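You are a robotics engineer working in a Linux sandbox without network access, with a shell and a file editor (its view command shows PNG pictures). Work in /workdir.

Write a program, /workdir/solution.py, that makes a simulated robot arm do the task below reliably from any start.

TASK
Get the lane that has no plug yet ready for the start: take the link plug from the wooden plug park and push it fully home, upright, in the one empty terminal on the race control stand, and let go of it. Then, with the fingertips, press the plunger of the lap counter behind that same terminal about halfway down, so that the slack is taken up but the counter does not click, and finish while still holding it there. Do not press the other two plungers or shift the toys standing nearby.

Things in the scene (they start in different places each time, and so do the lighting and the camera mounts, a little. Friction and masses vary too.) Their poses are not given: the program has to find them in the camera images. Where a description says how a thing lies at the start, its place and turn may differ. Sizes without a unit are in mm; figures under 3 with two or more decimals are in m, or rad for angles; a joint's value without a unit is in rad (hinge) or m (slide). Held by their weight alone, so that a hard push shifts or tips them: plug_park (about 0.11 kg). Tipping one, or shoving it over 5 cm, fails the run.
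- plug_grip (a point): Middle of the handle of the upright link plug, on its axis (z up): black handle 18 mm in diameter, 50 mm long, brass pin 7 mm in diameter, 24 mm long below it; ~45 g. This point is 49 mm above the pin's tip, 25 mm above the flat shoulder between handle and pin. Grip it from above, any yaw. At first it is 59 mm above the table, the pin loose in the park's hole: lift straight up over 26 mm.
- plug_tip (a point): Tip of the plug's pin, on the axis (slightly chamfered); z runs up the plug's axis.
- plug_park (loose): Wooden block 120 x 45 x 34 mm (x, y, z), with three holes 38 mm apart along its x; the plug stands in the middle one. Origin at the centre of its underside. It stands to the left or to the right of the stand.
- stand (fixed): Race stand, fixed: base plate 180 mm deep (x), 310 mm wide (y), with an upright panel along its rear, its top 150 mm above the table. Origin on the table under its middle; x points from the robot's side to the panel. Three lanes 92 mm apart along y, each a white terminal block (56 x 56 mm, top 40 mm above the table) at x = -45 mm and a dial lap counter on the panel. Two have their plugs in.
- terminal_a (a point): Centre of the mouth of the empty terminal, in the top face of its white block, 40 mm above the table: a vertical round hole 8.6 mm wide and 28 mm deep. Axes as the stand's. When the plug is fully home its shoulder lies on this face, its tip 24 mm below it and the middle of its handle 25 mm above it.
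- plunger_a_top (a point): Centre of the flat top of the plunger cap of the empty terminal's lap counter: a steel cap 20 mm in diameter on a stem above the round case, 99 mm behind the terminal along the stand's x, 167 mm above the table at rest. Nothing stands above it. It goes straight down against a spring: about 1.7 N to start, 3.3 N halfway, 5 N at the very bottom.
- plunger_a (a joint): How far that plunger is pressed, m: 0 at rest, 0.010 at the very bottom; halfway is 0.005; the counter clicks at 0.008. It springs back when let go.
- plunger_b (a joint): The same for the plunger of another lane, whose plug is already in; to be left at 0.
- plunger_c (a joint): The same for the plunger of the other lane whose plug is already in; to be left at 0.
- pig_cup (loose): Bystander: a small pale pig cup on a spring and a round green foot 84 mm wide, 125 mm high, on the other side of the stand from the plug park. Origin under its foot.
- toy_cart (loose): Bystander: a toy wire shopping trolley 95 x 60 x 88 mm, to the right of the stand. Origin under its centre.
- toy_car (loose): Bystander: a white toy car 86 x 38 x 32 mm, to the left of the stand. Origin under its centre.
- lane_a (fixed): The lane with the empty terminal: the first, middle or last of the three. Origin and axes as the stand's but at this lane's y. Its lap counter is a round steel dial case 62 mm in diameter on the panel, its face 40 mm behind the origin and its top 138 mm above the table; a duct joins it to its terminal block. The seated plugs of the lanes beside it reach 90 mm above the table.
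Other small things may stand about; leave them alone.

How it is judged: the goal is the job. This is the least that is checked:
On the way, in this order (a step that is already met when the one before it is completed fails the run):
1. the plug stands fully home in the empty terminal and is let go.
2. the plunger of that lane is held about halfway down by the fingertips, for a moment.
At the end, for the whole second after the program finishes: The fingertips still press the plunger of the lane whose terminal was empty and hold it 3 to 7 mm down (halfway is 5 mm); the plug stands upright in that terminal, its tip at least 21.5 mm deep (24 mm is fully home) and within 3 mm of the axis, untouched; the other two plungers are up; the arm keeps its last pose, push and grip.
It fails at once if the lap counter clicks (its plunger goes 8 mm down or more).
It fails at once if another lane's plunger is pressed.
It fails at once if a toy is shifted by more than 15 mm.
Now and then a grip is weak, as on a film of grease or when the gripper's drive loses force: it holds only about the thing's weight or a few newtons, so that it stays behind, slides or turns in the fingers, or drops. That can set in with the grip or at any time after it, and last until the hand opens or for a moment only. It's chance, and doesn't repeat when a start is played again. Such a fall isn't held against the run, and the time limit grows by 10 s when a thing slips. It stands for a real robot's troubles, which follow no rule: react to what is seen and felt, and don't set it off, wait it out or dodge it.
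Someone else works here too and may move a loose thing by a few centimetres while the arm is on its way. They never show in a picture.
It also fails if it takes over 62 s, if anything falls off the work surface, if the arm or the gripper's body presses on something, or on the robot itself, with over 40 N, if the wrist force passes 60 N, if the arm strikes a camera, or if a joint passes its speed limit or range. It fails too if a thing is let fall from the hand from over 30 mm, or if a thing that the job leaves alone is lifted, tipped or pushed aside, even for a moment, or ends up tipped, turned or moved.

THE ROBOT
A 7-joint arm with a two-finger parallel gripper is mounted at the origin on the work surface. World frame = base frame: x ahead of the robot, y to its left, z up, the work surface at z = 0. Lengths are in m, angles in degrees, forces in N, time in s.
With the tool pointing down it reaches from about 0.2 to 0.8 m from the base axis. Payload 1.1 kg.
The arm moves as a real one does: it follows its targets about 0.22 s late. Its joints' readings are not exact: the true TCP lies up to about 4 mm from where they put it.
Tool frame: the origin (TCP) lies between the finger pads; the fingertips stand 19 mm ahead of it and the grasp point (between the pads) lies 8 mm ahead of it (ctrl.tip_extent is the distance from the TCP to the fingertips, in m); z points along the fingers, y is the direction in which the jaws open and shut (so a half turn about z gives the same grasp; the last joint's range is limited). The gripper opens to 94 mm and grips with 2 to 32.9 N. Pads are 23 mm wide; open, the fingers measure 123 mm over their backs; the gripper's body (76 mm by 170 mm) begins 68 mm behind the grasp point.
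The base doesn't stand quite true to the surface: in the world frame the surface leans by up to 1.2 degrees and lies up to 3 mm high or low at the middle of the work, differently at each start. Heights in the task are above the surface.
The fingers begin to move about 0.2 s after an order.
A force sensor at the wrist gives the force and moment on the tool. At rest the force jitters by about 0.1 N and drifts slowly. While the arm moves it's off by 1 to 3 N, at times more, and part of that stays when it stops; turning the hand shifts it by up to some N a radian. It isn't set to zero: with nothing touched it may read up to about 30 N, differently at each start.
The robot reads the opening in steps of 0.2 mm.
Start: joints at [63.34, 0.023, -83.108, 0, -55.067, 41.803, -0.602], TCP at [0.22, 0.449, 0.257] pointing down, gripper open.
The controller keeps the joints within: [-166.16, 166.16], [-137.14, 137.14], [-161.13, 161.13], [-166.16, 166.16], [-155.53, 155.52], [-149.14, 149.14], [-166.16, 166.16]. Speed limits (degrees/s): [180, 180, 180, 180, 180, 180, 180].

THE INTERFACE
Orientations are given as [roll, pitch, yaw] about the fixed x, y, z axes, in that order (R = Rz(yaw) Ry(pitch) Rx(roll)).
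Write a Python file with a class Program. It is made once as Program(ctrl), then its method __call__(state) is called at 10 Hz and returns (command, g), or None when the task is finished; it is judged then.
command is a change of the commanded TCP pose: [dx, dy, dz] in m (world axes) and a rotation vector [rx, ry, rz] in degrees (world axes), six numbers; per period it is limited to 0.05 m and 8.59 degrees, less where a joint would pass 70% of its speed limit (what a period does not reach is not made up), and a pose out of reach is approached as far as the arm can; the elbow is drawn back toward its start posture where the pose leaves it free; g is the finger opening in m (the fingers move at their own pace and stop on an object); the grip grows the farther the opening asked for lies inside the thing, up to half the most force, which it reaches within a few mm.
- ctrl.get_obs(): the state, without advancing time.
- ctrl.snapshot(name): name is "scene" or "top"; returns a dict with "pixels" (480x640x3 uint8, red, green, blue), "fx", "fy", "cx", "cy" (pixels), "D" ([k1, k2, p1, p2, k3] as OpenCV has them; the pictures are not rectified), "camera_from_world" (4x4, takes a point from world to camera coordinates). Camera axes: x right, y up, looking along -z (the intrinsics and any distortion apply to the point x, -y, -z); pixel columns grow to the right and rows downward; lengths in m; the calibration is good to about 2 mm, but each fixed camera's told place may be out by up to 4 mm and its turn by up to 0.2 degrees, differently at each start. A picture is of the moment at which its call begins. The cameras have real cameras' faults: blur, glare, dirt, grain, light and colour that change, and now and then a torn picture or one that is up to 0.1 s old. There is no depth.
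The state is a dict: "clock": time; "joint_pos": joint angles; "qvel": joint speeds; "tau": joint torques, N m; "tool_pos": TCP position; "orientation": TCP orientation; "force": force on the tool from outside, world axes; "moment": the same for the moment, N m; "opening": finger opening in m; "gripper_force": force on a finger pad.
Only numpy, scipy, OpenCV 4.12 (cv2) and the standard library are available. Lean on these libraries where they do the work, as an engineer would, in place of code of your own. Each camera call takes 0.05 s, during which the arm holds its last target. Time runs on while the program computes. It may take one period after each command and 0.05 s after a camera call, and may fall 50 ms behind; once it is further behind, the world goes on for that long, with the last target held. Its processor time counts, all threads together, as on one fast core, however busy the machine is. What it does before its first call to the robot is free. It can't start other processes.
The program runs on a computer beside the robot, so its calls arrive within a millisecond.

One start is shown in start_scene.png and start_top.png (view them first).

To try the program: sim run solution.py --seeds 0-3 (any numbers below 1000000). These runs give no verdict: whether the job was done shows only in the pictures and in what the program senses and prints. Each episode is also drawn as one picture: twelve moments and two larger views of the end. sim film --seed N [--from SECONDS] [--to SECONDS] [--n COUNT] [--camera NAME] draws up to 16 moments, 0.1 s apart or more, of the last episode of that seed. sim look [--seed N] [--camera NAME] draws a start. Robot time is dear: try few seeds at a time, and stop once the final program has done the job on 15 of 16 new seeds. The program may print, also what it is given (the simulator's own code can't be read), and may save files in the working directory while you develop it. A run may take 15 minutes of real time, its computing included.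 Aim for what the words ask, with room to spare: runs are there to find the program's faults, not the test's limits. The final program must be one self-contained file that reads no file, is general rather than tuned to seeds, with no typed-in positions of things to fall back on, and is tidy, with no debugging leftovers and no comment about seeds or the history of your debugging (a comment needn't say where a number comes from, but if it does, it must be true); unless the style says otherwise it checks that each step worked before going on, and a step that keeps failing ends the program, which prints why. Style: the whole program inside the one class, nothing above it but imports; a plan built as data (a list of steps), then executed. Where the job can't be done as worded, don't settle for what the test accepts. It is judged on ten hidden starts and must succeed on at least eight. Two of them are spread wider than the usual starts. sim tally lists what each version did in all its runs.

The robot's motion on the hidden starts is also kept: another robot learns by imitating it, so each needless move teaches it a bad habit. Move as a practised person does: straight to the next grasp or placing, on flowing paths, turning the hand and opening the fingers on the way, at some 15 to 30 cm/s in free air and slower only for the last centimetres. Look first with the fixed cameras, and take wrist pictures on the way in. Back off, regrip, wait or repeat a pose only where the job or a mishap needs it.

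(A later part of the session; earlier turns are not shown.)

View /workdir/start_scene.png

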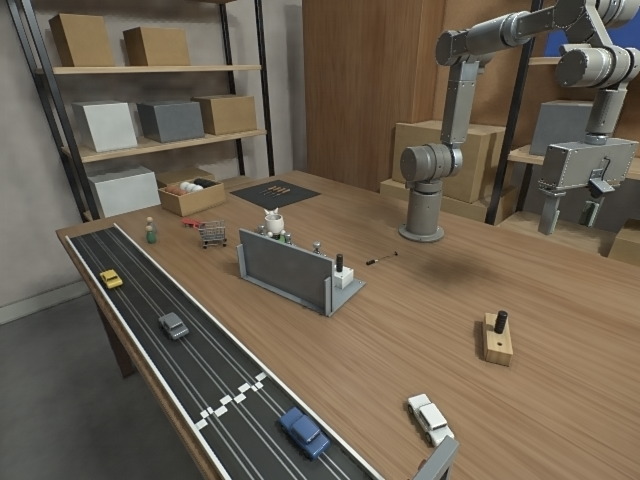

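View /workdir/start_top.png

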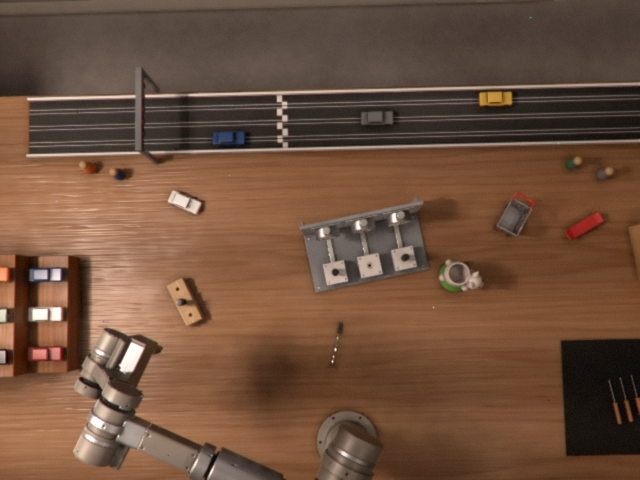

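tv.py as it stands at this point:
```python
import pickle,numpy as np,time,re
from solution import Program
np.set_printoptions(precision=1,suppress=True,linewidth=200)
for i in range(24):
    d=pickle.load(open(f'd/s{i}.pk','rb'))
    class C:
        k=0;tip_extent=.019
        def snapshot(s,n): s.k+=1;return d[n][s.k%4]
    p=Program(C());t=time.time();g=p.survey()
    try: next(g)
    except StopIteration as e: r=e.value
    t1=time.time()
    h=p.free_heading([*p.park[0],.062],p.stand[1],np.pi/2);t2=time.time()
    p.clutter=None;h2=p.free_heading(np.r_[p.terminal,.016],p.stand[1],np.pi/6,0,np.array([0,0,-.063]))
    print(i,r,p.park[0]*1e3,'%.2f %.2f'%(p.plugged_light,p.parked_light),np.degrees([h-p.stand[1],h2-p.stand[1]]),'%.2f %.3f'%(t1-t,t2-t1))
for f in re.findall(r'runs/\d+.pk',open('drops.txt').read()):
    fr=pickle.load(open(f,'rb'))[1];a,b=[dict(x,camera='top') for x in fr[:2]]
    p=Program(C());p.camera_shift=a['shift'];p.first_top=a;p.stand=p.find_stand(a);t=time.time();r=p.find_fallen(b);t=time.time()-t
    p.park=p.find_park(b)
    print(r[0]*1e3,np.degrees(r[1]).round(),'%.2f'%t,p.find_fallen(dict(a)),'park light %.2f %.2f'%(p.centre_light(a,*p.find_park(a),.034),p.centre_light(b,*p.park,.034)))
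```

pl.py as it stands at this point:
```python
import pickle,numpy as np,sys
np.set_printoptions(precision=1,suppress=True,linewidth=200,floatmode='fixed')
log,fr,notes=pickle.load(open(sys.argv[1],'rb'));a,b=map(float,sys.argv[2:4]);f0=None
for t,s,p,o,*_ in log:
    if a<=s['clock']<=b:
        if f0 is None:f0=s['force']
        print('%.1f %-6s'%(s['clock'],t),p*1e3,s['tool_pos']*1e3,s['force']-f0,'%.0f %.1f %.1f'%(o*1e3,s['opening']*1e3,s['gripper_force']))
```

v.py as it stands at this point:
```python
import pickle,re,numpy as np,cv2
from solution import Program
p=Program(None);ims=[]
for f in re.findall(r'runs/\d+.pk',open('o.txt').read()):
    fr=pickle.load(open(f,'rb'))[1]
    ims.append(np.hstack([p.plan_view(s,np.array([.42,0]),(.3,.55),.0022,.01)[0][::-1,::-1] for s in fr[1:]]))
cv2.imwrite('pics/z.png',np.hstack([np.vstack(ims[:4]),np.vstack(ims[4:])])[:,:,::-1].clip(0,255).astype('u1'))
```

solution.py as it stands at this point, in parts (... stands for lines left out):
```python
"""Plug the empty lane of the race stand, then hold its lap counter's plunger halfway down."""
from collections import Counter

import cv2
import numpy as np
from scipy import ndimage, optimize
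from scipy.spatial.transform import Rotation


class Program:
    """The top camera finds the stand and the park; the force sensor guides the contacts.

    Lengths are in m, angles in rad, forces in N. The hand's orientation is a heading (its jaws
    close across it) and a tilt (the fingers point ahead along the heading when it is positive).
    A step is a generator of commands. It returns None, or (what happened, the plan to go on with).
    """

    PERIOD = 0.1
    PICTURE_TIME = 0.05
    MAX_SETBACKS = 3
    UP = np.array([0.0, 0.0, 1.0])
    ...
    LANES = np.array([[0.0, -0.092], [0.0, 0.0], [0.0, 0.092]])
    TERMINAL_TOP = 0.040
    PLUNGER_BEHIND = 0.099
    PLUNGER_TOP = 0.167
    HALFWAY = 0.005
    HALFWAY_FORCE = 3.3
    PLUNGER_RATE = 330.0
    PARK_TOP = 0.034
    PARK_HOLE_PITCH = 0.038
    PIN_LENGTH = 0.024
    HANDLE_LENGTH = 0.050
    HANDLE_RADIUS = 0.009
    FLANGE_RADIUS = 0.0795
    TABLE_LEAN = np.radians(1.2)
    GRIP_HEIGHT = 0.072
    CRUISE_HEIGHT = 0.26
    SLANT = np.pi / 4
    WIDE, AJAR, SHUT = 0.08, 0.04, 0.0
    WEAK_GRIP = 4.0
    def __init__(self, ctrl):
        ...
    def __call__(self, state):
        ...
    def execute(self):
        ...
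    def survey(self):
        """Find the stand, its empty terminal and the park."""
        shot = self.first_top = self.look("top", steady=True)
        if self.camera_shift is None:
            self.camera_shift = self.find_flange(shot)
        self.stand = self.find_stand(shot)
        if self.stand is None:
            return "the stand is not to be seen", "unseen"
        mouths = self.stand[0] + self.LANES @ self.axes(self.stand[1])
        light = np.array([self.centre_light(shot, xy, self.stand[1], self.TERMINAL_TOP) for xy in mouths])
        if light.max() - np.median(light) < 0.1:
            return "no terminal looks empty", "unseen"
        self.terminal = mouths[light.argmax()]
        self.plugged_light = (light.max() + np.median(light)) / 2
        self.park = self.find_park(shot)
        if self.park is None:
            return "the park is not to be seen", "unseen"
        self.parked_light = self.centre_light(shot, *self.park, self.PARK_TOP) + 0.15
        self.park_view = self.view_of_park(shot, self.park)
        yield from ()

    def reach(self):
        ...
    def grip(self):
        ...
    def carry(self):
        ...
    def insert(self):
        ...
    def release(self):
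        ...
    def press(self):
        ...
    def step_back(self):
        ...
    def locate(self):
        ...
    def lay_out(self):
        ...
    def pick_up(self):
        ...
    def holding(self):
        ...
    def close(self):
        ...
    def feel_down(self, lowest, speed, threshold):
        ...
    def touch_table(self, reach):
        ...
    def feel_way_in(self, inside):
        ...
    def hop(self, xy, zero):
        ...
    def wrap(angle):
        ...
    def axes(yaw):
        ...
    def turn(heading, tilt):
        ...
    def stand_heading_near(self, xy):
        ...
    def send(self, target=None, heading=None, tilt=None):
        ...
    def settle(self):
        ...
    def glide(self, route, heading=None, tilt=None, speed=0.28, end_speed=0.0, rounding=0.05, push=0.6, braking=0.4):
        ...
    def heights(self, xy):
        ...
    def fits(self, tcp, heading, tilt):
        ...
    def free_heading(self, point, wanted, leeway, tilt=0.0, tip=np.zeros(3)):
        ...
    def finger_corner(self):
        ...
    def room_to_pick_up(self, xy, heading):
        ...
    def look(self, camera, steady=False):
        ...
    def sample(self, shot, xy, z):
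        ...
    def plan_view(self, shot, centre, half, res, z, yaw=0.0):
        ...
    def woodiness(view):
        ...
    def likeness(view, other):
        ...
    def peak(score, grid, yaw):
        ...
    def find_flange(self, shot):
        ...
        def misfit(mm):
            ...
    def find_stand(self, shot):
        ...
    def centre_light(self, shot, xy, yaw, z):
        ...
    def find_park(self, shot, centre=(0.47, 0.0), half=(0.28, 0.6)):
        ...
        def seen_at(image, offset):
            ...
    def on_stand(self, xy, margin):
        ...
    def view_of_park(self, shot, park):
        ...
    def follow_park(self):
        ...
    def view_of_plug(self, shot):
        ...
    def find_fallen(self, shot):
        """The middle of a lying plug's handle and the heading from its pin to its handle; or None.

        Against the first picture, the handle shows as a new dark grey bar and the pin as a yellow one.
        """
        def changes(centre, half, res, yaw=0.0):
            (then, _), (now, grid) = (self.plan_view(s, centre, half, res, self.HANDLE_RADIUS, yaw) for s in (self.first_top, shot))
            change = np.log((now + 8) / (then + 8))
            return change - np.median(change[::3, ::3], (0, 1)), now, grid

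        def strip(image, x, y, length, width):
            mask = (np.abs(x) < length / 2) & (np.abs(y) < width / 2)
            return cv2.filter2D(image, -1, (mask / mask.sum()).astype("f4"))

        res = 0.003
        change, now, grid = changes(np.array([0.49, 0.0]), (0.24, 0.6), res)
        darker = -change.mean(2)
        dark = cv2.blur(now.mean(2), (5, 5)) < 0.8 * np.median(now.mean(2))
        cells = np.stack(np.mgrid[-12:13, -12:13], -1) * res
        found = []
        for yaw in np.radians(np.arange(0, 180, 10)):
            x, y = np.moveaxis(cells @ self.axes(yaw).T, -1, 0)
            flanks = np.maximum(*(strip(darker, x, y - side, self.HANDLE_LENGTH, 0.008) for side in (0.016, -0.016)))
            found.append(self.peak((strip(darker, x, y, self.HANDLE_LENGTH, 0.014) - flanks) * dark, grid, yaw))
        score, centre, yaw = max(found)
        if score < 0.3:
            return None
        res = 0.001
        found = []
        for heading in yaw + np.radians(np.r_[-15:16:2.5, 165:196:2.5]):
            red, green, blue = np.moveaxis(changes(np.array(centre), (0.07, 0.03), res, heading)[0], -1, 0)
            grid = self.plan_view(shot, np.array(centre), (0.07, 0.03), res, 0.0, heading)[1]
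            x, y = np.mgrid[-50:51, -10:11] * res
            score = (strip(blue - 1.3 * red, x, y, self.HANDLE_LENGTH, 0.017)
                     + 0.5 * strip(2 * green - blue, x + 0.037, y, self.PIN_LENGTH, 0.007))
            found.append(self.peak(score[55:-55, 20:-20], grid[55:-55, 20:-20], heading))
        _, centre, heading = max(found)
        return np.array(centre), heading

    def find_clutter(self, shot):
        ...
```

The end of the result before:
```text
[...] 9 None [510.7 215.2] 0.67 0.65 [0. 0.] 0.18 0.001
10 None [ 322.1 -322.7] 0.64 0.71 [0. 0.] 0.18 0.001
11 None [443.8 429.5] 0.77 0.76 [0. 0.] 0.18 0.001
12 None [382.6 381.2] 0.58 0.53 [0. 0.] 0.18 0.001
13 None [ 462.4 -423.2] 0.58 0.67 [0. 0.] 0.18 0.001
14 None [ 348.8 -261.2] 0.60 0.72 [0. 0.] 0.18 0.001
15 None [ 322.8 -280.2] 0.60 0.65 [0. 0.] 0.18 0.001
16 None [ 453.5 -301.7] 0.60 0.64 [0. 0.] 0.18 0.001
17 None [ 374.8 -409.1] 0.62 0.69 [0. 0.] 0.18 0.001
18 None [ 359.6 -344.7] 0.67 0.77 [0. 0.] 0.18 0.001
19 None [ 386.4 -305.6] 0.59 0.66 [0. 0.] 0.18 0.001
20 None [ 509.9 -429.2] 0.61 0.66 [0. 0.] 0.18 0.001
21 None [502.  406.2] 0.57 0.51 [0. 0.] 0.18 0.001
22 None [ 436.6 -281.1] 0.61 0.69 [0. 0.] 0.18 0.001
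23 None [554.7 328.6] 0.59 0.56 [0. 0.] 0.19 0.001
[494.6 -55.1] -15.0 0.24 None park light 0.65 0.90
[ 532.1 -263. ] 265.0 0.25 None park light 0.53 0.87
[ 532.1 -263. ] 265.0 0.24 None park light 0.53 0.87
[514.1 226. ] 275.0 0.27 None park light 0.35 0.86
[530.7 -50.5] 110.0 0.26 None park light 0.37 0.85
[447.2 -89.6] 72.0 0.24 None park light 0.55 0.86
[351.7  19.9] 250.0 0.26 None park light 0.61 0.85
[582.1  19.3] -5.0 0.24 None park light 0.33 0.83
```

```bash
cd /workdir; cat > t4.py <<'E'
import pickle,re,numpy as np,cv2
from solution import Program
ims=[]
for f in re.findall(r'runs/\d+.pk',open('drops.txt').read()):
    fr=pickle.load(open(f,'rb'))[1];a,b=[dict(x,camera='top') for x in fr[:2]]
    p=Program(None);p.camera_shift=a['shift'];p.first_top=a;c,h=p.find_fallen(b)
    A,B=[np.log(p.plan_view(s,c,(.06,.03),.001,.009,h)[0]+8) for s in (a,b)];D=B-A;D-=np.median(D,(0,1))
    r,g,bl=np.moveaxis(D,-1,0);G=lambda x:np.dstack([x*100+128]*3)
    im=np.vstack([np.exp(B),G(bl-1.3*r),G(2*g-bl)]);im[[35,85],::3]=255;im[:,30][::4]=255;ims.append(im)
cv2.imwrite('pics/z.png',cv2.resize(np.hstack(ims),None,fx=3,fy=3)[:,:,::-1].clip(0,255).astype('u1'))
E
python3 t4.py
```

View /workdir/pics/z.png

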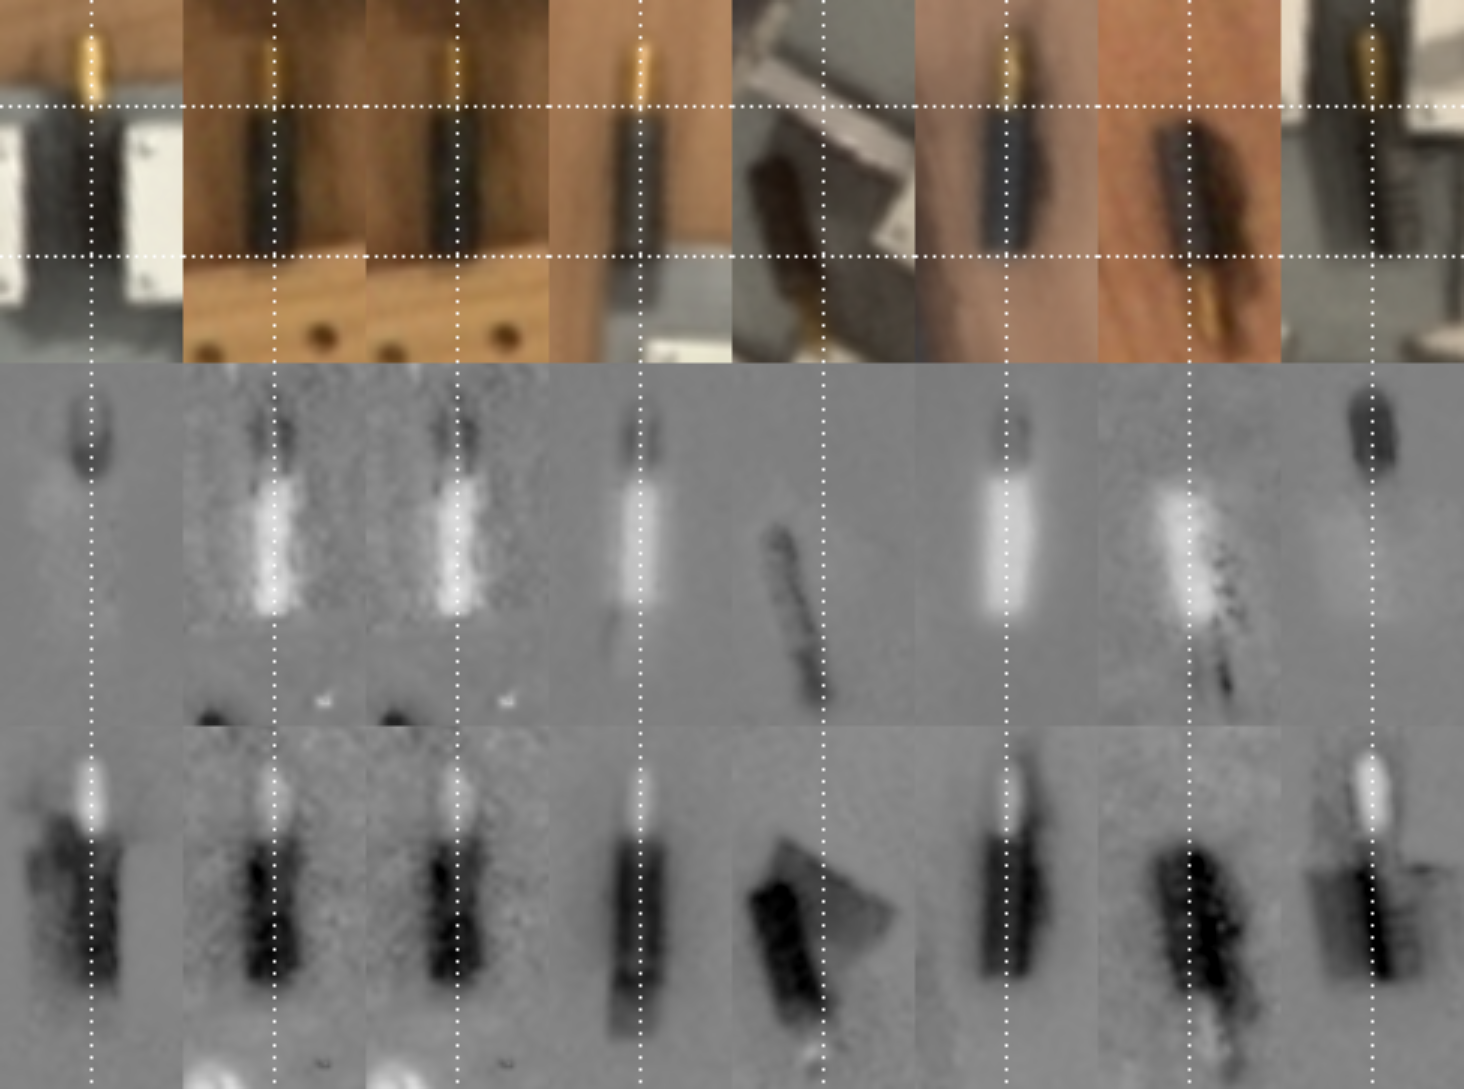

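```bash
cd /workdir; python3 - <<'E'
s=open('solution.py').read()
s=s.replace('''"""Plug the empty lane of the race stand, then hold its lap counter's plunger halfway down."""\n''','')
s=s.replace('''    """The top camera finds''','''    """Plug the empty lane of the race stand, then hold its lap counter's plunger halfway down.

    The top camera finds''')
s=s.replace("0.5 * strip(2 * green - blue,","strip(2 * green - red - blue,")
s=s.replace('''            red, green, blue = np.moveaxis(changes(np.array(centre), (0.07, 0.03), res, heading)[0], -1, 0)
            grid = self.plan_view(shot, np.array(centre), (0.07, 0.03), res, 0.0, heading)[1]
''','''            change, _, grid = changes(np.array(centre), (0.07, 0.03), res, heading)
            red, green, blue = np.moveaxis(change, -1, 0)
''')
s=s.replace("self.centre_light(shot, *self.park, self.PARK_TOP) + 0.15","(self.centre_light(shot, *self.park, self.PARK_TOP) + 0.87) / 2")
open('solution.py','w').write(s)
E
python3 tv.py | tail -8
cat > inj1.py <<'E'
    def carry(s):
        a=s.pos[:2].copy();g=Base.carry(s);s.nd=getattr(s,'nd',0)+1
        while True:
            try: c=next(g)
            except StopIteration as e: return e.value
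            yield c
            if s.nd==1 and np.linalg.norm(s.pos[:2]-a)>.015 and s.pos[2]>.13: s.opening=.03
E
python3 mk.py inj1.py; sim run dev.py --seeds 4-7 | grep -v drawn
```

```text
[494.6 -59.3] -15.0 0.22 None park light 0.65 0.90
[ 531.8 -265. ] 260.0 0.22 None park light 0.53 0.87
[ 531.8 -265. ] 260.0 0.23 None park light 0.53 0.87
[514.4 225.2] 280.0 0.23 None park light 0.35 0.86
[527.4 -43.3] 285.0 0.23 None park light 0.37 0.85
[446.6 -88.4] 72.0 0.23 None park light 0.55 0.86
[350.2  15.3] 82.0 0.24 None park light 0.61 0.85
[585.4  22.1] -5.0 0.22 None park light 0.33 0.83
seed 4: ran (31.92 s, 0.47 s of it while the program computed)
  peaks (forces smoothed over 0.04 s; joint_speed as a share of its limit): {'wrist_N': 27.89, 'joint_speed': 0.45}
  printed:
    carry: the plug slipped out of the fingers
      fallen (array([426. ,  99.3]), np.float64(278.0))
    locate: the plug has fallen over
     26.4 aim [0. 0.] first/last [ 0.6  0.2 -0.3] [  1.1   1.6 -22. ] F [-1.5 -0.4  4.9] doubt 12
    The plug is home and the plunger is held halfway.
     cap 4.7 depth 5.0 force 3.1
      runs/17711_9417.pk reach 0.0, grip 2.9, carry 4.1, step_back 5.0, locate 6.4, lay_out 6.5, pick_up 16.2, carry 20.4, insert 23.5, release 26.4, press 26.7
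seed 5: ran (41.81 s, 0.46 s of it while the program computed)
  peaks (forces smoothed over 0.04 s; joint_speed as a share of its limit): {'wrist_N': 41.54, 'joint_speed': 0.46}
  printed:
    carry: the plug slipped out of the fingers
      fallen (array([ 408.5, -175.7]), np.float64(72.0))
    locate: the plug has fallen over
     28.5 aim [0. 0.] first/last [0.3 0.4 4.3] [0.3 0.4 4.3] F [-1.9 -1.4  8.9] doubt 15
     30.7 aim [-2. -2.] first/last [-0.6 -1.6  4.2] [-0.6 -1.6  4.2] F [-1.3 -1.1  8.5] doubt 15
     32.9 aim [-2.5  2. ] first/last [-1.8  3.1  4.4] [-1.8  3.1  4.4] F [-1.9 -1.5  9.2] doubt 15
     36.2 aim [ 3.5 -0.5] first/last [ 3.9 -0.2  1.9] [  4.2   1.3 -18.9] F [-3.7 -1.4  9.2] doubt 15
    The plug is home and the plunger is held halfway.
     cap 3.7 depth 5.1 force 3.3
      runs/17711_9419.pk reach 0.0, grip 4.5, carry 5.8, step_back 6.7, locate 8.1, lay_out 8.2, pick_up 19.0, carry 23.7, insert 26.7, release 36.2, press 36.5
seed 6: ran (41.12 s, 0.47 s of it while the program computed)
  peaks (forces smoothed over 0.04 s; joint_speed as a share of its limit): {'wrist_N': 17.29, 'joint_speed': 0.46}
  printed:
    grip: the grip is weak
    carry: the plug slipped out of the fingers
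      fallen (array([501. , -91.8]), np.float64(88.0))
    locate: the plug has fallen over
     27.8 aim [-0.  0.] first/last [ 0.5  0.2 -0.1] [ 0.5  0.2 -0.1] F [-2.3 -1.7  8.8] doubt 14
     30.0 aim [-2.5 -1. ] first/last [-1.7 -1.  -0.1] [-1.7 -1.  -0.1] F [-1.6 -1.6  8.1] doubt 14
     32.2 aim [-1.  3.] first/last [-0.6  3.5  0. ] [-0.6  3.5  0. ] F [-2.  -1.8  8.5] doubt 14
     35.4 aim [ 2.  -2.5] first/last [  2.   -2.6 -23.7] [  2.   -2.6 -23.7] F [-4.8 -0.6  8. ] doubt 14
    The plug is home and the plunger is held halfway.
     cap 2.8 depth 4.6 force 3.1
      runs/17711_9422.pk reach 0.0, grip 4.4, carry 6.6, step_back 7.5, locate 9.1, lay_out 9.2, pick_up 18.7, carry 22.8, insert 25.8, release 35.4, press 35.7
seed 7: ran (33.02 s, 0.47 s of it while the program computed)
  peaks (forces smoothed over 0.04 s; joint_speed as a share of its limit): {'wrist_N': 23.86, 'joint_speed': 0.47}
  printed:
    carry: the plug slipped out of the fingers
      fallen (array([489.9, 245. ]), np.float64(272.0))
    locate: the plug has fallen over
     27.4 aim [0. 0.] first/last [ 0.5  0.  -8.7] [  1.4  -0.4 -30.1] F [-0.7 -5.9  7.1] doubt 14
    The plug is home and the plunger is held halfway.
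     cap 4.0 depth 5.1 force 3.3
      runs/17711_9421.pk reach 0.0, grip 2.8, carry 4.0, step_back 4.8, locate 6.7, lay_out 6.8, pick_up 16.7, carry 20.8, insert 23.9, release 27.4, press 27.7
4 run
```

```bash
cd /workdir; python3 - <<'E'
import pickle,numpy as np
np.set_printoptions(precision=1,suppress=True,linewidth=200)
log=pickle.load(open('runs/17711_9419.pk','rb'))[0]
F=np.array([s['force'] for _,s,*_ in log]);d=np.linalg.norm(F[3:]-F[:-3],axis=1)
print([(log[i+3][0],round(log[i+3][1]['clock'],1),round(d[i])) for i in np.where(d>12)[0]])
E
python3 pl.py runs/17711_9422.pk 4.3 6.8; python3 pl.py runs/17711_9419.pk 21.5 24.3;ls -t pics | head -4
```

```bash
cd /workdir; sim film --seed 5 --from 10 --to 41 --n 16
```

```text
[('lay_out', 13.0, 13), ('lay_out', 13.1, 13), ('lay_out', 13.8, 13), ('lay_out', 13.9, 13), ('lay_out', 18.7, 13), ('lay_out', 18.8, 13), ('pick_up', 19.0, 21), ('pick_up', 19.1, 33), ('pick_up', 19.2, 13), ('pick_up', 19.3, 29), ('pick_up', 19.4, 42), ('pick_up', 19.5, 21), ('release', 36.3, 12)]
4.4 grip   [ 479.9 -269.5   72.0] [ 480.1 -269.0   78.9] [0.0 0.0 0.0] 0 80.0 0.0
4.5 grip   [ 479.9 -269.5   72.0] [ 480.1 -269.0   75.6] [-0.2 -0.4 -0.5] 0 80.0 0.0
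4.6 grip   [ 479.9 -269.5   72.0] [ 480.2 -269.1   74.1] [-0.3 -0.8 -0.1] 0 80.0 0.0
4.7 grip   [ 479.9 -269.5   72.0] [ 480.3 -269.2   73.6] [-0.5 -0.7 -0.1] 0 67.3 0.0
4.8 grip   [ 479.9 -269.5   72.0] [ 480.3 -269.2   73.3] [-0.2 -0.7 -0.1] 0 48.0 0.0
4.9 grip   [ 479.9 -269.5   72.0] [ 480.2 -269.1   73.1] [-0.3 -0.8 -0.1] 0 27.7 0.0
5.0 grip   [ 479.9 -269.5   72.0] [ 480.4 -269.3   73.1] [-0.1 -0.9 -0.1] 0 17.7 16.2
5.1 grip   [ 481.2 -270.2   75.0] [ 480.4 -269.2   73.1] [-0.2 -0.7  0.2] 0 17.7 16.2
5.2 grip   [ 479.9 -269.5   72.0] [ 480.4 -269.2   73.1] [-0.4 -0.8 -0.1] 40 17.9 3.4
5.3 grip   [ 479.9 -269.5   72.0] [ 480.4 -269.2   73.1] [-0.3 -0.8 -0.1] 40 17.9 2.3
5.4 grip   [ 479.9 -269.5   72.0] [ 480.4 -269.2   73.1] [-0.4 -0.8 -0.1] 40 17.9 2.3
5.5 grip   [ 479.9 -269.5   72.0] [ 480.4 -269.2   73.1] [-0.4 -0.7 -0.1] 40 30.6 0.0
5.6 grip   [ 479.9 -269.5   72.0] [ 480.3 -269.2   72.9] [-0.4 -1.0  0.1] 0 38.8 0.0
5.7 grip   [ 479.9 -269.5   72.0] [ 480.2 -269.1   72.5] [-0.1 -0.8 -0.0] 0 39.8 0.0
5.8 grip   [ 479.9 -269.5   72.0] [ 480.2 -269.1   72.5] [-0.3 -0.6 -0.1] 0 40.0 0.0
5.9 grip   [ 479.9 -269.5   72.0] [ 480.2 -269.1   72.5] [-0.2 -0.6 -0.2] 0 27.3 0.0
6.0 grip   [ 479.9 -269.5   72.0] [ 480.2 -269.1   72.5] [-0.2 -0.8  0.2] 0 17.5 16.5
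6.1 grip   [ 481.2 -270.2   75.0] [ 480.2 -269.1   72.5] [-0.3 -0.7  0.1] 0 17.5 16.4
6.2 grip   [ 482.1 -270.7   79.0] [ 480.2 -269.1   72.5] [-0.2 -0.7  0.2] 0 17.5 16.4
6.3 grip   [ 482.1 -270.7   84.0] [ 480.1 -269.1   72.5] [ 0.1 -0.7  0.2] 0 17.5 16.4
6.4 grip   [ 481.2 -270.2   91.0] [ 479.4 -268.6   73.0] [-0.1 -0.5 -1.1] 0 17.5 16.4
6.5 grip   [ 480.8 -269.9  100.0] [ 479.8 -268.9   76.0] [-0.2 -0.8 -1.1] 0 17.5 16.4
6.6 carry  [ 480.8 -269.9  115.0] [ 479.9 -268.9   80.1] [-0.6 -1.0 -1.4] 0 17.5 16.4
6.7 carry  [ 480.8 -269.6  136.0] [ 480.0 -269.0   88.1] [-0.9 -0.7 -1.4] 0 17.5 16.4
6.8 carry  [ 481.7 -262.7  161.9] [ 480.3 -269.2  100.1] [ 0.2 -0.5 -1.8] 0 17.5 16.4
21.5 pick_up [ 420.5 -187.2   28.0] [ 421.4 -187.1   33.1] [0.0 0.0 0.0] 40 40.0 0.0
21.6 pick_up [ 420.5 -187.2   26.8] [ 421.6 -187.2   31.9] [-0.2 -0.1  0.3] 40 40.0 0.0
21.7 pick_up [ 420.5 -187.2   25.6] [ 421.8 -187.3   30.8] [0.0 0.0 0.1] 40 40.0 0.0
21.8 pick_up [ 420.5 -187.2   24.4] [ 421.9 -187.4   29.7] [0.4 0.3 0.2] 40 40.0 0.0
21.9 pick_up [ 420.5 -187.2   23.2] [ 422.1 -187.5   28.5] [0.2 0.1 0.2] 40 40.0 0.0
22.0 pick_up [ 420.5 -187.2   22.0] [ 422.2 -187.5   27.4] [ 0.1 -0.2  0.2] 40 40.0 0.0
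22.1 pick_up [ 420.5 -187.2   20.8] [ 422.2 -187.5   26.1] [ 0.5  0.4 -0.0] 40 40.0 0.0
22.2 pick_up [ 420.5 -187.2   19.6] [ 421.4 -187.2   24.6] [0.6 0.1 0.2] 40 40.0 0.0
22.3 pick_up [ 420.5 -187.2   18.4] [ 421.1 -187.0   23.1] [ 0.3  0.2 -0.0] 40 40.0 0.0
22.4 pick_up [ 420.5 -187.2   17.2] [ 420.9 -186.9   21.8] [0.3 0.0 0.4] 40 40.0 0.0
22.5 pick_up [ 420.5 -187.2   16.0] [ 420.8 -186.9   20.6] [-0.1 -0.4  0.1] 40 40.0 0.0
22.6 pick_up [ 420.5 -187.2   20.1] [ 420.7 -186.9   19.6] [ 1.0 -0.4  3.1] 40 40.0 1.5
22.7 pick_up [ 420.5 -187.2   20.1] [ 420.7 -186.9   19.4] [ 2.1 -1.0  7.2] 0 40.0 3.6
22.8 pick_up [ 420.5 -187.2   20.1] [ 420.7 -186.9   19.4] [ 2.2 -0.9  7.1] 0 40.0 3.5
22.9 pick_up [ 420.5 -187.2   20.1] [ 420.7 -186.9   19.4] [ 2.1 -0.9  7.0] 0 40.0 3.5
23.0 pick_up [ 420.5 -187.2   20.1] [ 420.9 -186.3   19.3] [2.6 5.1 5.5] 0 27.5 2.8
23.1 pick_up [ 420.5 -187.2   20.1] [ 420.8 -186.3   19.3] [ 0.2 -0.5  4.9] 0 17.5 19.1
23.2 pick_up [ 420.5 -187.2   23.1] [ 420.8 -186.4   19.3] [ 0.1 -0.2  5.0] 0 17.5 18.9
23.3 pick_up [ 420.5 -187.2   29.1] [ 420.8 -186.4   19.3] [ 0.1 -0.2  5.0] 0 17.5 18.9
23.4 pick_up [ 420.5 -187.2   38.1] [ 420.8 -186.4   19.3] [ 0.4 -0.3  4.6] 0 17.5 18.8
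23.5 pick_up [ 420.5 -187.2   50.1] [ 420.8 -186.4   19.8] [-0.0  0.1 -0.7] 0 17.5 16.4
23.6 pick_up [ 420.5 -187.2   60.1] [ 419.9 -185.9   25.7] [-1.2 -0.5 -1.4] 0 17.5 16.3
23.7 carry  [ 420.5 -187.2   76.1] [ 419.0 -185.5   35.6] [-1.1  0.1 -1.7] 0 17.5 16.3
23.8 carry  [ 420.5 -187.2   98.1] [ 418.3 -185.2   46.6] [-0.0 -0.2 -2.1] 0 17.5 16.3
23.9 carry  [ 420.5 -187.2  124.5] [ 419.1 -185.5   59.9] [-0.2  0.7 -0.9] 0 17.5 16.3
24.0 carry  [ 420.5 -187.2  150.9] [ 420.0 -185.9   77.2] [-0.8 -0.4 -0.3] 0 17.5 16.3
24.1 carry  [ 420.5 -187.2  177.3] [ 420.8 -186.2   98.8] [ 0.3 -1.7 -0.5] 0 17.5 16.3
24.2 carry  [ 420.6 -187.1  203.8] [ 421.3 -186.9  123.1] [-0.8  0.1 -1.2] 0 17.5 16.3
film_64_7.png
film_64_6.png
film_64_5.png
film_64_4.png
```

```text
picture: /workdir/pics/part_1_5.png
```

View /workdir/pics/part_1_5.png

```bash
cd /workdir; python3 pl.py runs/17711_9419.pk 18 20;echo; python3 pl.py runs/17711_9419.pk 28.2 31
```

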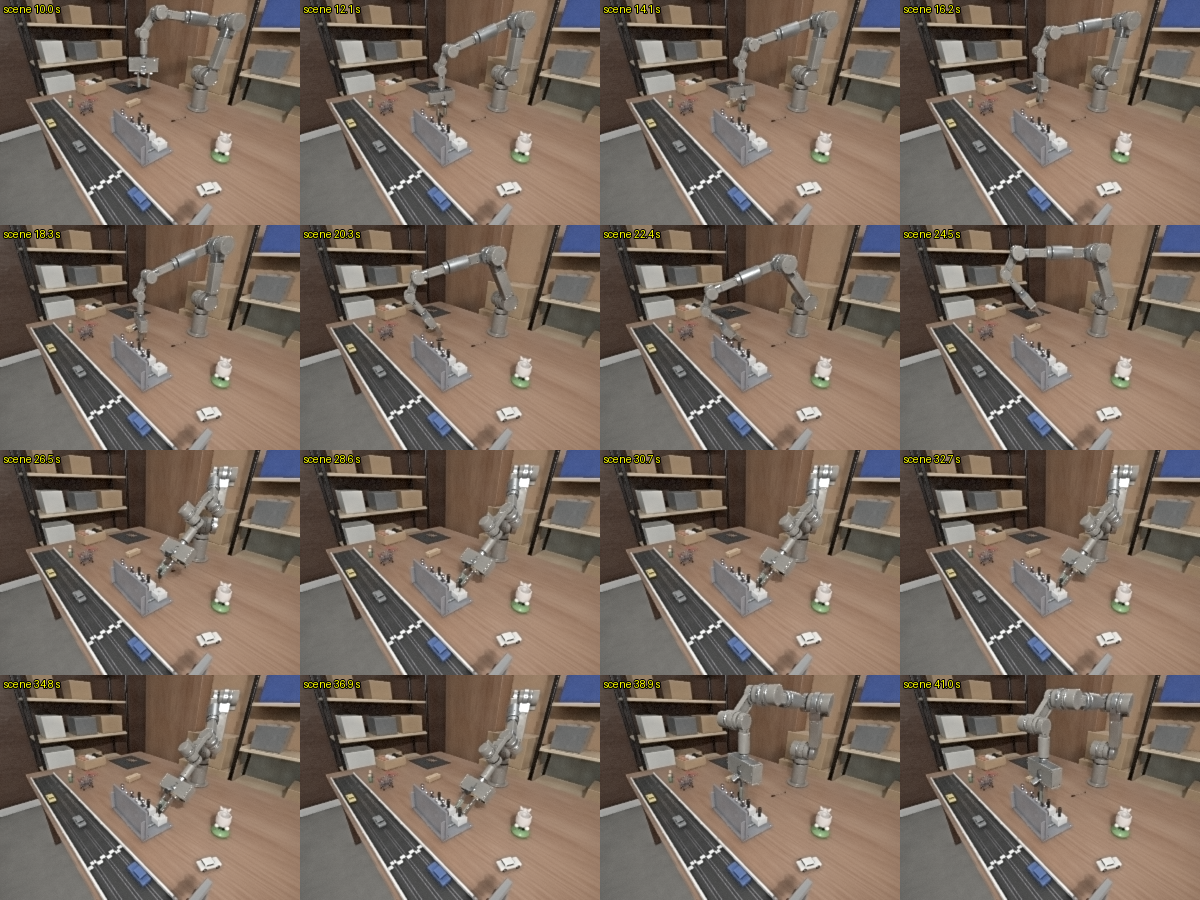

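```text
18.0 lay_out [ 411.1 -183.0   19.4] [ 411.3 -182.7   24.0] [0.0 0.0 0.0] 0 17.5 16.4
18.1 lay_out [ 411.1 -183.0   18.2] [ 411.3 -182.7   22.8] [ 0.2  0.1 -0.1] 0 17.5 16.4
18.2 lay_out [ 411.1 -183.0   17.0] [ 411.3 -182.7   21.6] [-0.4 -0.2 -0.1] 0 17.5 16.4
18.3 lay_out [ 411.1 -183.0   15.8] [ 411.3 -182.7   20.4] [-0.4  0.2 -0.1] 0 17.5 16.4
18.4 lay_out [ 411.1 -183.0   14.6] [ 411.3 -182.7   19.2] [-0.1  0.0  0.1] 0 17.5 16.4
18.5 lay_out [ 411.1 -183.0   13.4] [ 411.3 -182.7   18.0] [ 0.2 -0.5 -0.3] 0 17.5 16.4
18.6 lay_out [ 411.1 -183.0   17.5] [ 411.3 -182.7   17.0] [-1.4  0.5  8.2] 0 17.5 19.8
18.7 lay_out [ 411.1 -183.0   16.0] [ 411.3 -182.7   17.0] [-1.9  0.7 12.8] 45 17.5 22.0
18.8 lay_out [ 411.1 -183.0   16.0] [ 411.3 -182.7   17.0] [-1.9  0.7 12.9] 45 17.5 22.0
18.9 lay_out [ 411.1 -183.0   16.0] [ 411.3 -182.7   17.0] [-2.0  0.6 12.9] 45 17.5 22.0
19.0 pick_up [ 411.1 -183.0   22.0] [ 409.3 -187.6   17.3] [-10.7 -17.3  20.2] 40 29.9 10.3
19.1 pick_up [ 411.1 -183.0   28.6] [ 407.3 -192.4   17.6] [-14.7 -23.7  31.6] 40 42.6 16.1
19.2 pick_up [ 411.1 -183.0   35.3] [ 407.2 -192.8   17.7] [ -6.2 -11.3  16.0] 40 44.4 7.9
19.3 pick_up [ 411.2 -183.1   41.9] [ 408.2 -187.6   18.2] [ 0.9  0.3 -0.1] 40 40.6 0.0
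19.4 pick_up [ 411.3 -183.1   48.6] [ 405.5 -184.9   21.9] [-0.6  0.1  0.1] 40 40.0 0.0
19.5 pick_up [ 411.5 -183.2   55.2] [ 406.5 -184.8   30.3] [-0.4  0.0 -0.8] 40 40.0 0.0
19.6 pick_up [ 411.8 -183.4   61.9] [ 409.1 -184.7   41.4] [ 0.0  1.1 -0.1] 40 40.0 0.0
19.7 pick_up [ 412.4 -183.6   68.5] [ 411.3 -185.0   51.5] [-0.1  1.0 -0.3] 40 40.0 0.0
19.8 pick_up [ 413.3 -184.0   75.0] [ 411.6 -184.7   58.4] [ 0.9  0.4 -0.5] 40 40.0 0.0
19.9 pick_up [ 416.4 -185.4   79.8] [ 412.1 -184.6   64.8] [ 1.7 -0.2 -0.7] 40 40.0 0.0

28.2 insert [538.4 139.5  96.1] [540.5 140.2 100.3] [0.0 0.0 0.0] 0 17.5 16.4
28.3 insert [538.4 139.5  96.0] [540.5 140.2 100.2] [ 0.1 -0.1 -0.0] 0 17.5 16.4
28.4 insert [538.4 139.5  95.9] [540.5 140.2 100.2] [ 0.1 -0.2  0.2] 0 17.5 16.4
28.5 insert [538.4 139.5 107.2] [540.6 140.2 100.2] [-0.1 -0.2  0.4] 0 17.5 16.4
28.6 insert [538.4 139.5 109.2] [540.6 140.2 100.2] [-0.0 -0.1  0.4] 0 17.5 16.4
28.7 insert [534.6 135.9 109.2] [540.2 140.6 100.1] [ 0.6 -0.4  1.9] 0 17.5 16.4
28.8 insert [535.6 135.9 109.2] [538.2 140.4 100.4] [ 2.3  1.3 -3.9] 0 17.5 16.3
28.9 insert [536.6 136.5 109.2] [536.1 139.2 102.0] [ 1.7  1.0 -9.0] 0 17.5 16.3
29.0 insert [536.9 136.8 109.2] [535.5 138.7 105.4] [ 2.0  1.4 -8.7] 0 17.5 16.3
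29.1 insert [537.0 136.8 109.2] [535.3 138.7 107.0] [ 1.8  1.2 -9.0] 0 17.5 16.3
29.2 insert [537.2 136.9 109.2] [535.0 138.4 106.9] [ 2.1  1.3 -8.7] 0 17.5 16.3
29.3 insert [536.3 137.3 105.2] [534.8 138.3 106.8] [ 1.8  1.3 -8.7] 0 17.5 16.3
29.4 insert [536.3 137.3 103.7] [535.2 138.6 107.5] [ 1.8  1.1 -8.8] 0 17.5 16.3
29.5 insert [536.3 137.3 102.2] [535.5 138.7 107.9] [ 1.9  1.6 -8.8] 0 17.5 16.3
29.6 insert [536.3 137.3 100.7] [536.0 138.4 108.5] [ 1.6  1.1 -8.7] 0 17.5 16.3
29.7 insert [536.3 137.3  99.2] [537.6 138.8 109.5] [ 1.5  1.3 -8.6] 0 17.5 16.3
29.8 insert [536.3 137.3  97.7] [538.3 139.2 108.4] [ 1.2  1.3 -8.8] 0 17.5 16.3
29.9 insert [536.3 137.3  96.2] [538.5 139.1 106.1] [ 1.6  1.0 -7.9] 0 17.5 16.3
30.0 insert [536.3 137.3  94.7] [537.7 138.0 102.6] [ 2.0  1.2 -8.4] 0 17.5 16.3
30.1 insert [536.3 137.3  96.7] [538.1 138.0 101.3] [ 1.0  1.1 -3.1] 0 17.5 16.4
30.2 insert [536.3 137.3  96.7] [538.8 138.1 101.0] [0.5 0.3 0.2] 0 17.5 16.4
30.3 insert [536.3 137.3  96.6] [538.9 138.1 100.9] [ 0.3  0.3 -0.1] 0 17.5 16.4
30.4 insert [536.3 137.3  96.5] [538.9 138.1 100.9] [ 0.2  0.3 -0.2] 0 17.5 16.4
30.5 insert [536.3 137.3  96.4] [538.9 138.1 100.9] [ 0.2  0.3 -0.1] 0 17.5 16.4
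30.6 insert [536.3 137.3  96.4] [538.9 138.1 100.9] [ 0.3  0.2 -0.1] 0 17.5 16.4
30.7 insert [536.3 137.3 107.9] [538.9 138.1 100.9] [ 0.3  0.2 -0.1] 0 17.5 16.4
30.8 insert [536.3 137.3 109.9] [538.9 138.1 100.9] [ 0.3  0.3 -0.1] 0 17.5 16.4
30.9 insert [534.7 142.9 109.9] [538.4 138.4 100.8] [1.3 0.4 1.4] 0 17.5 16.4
```

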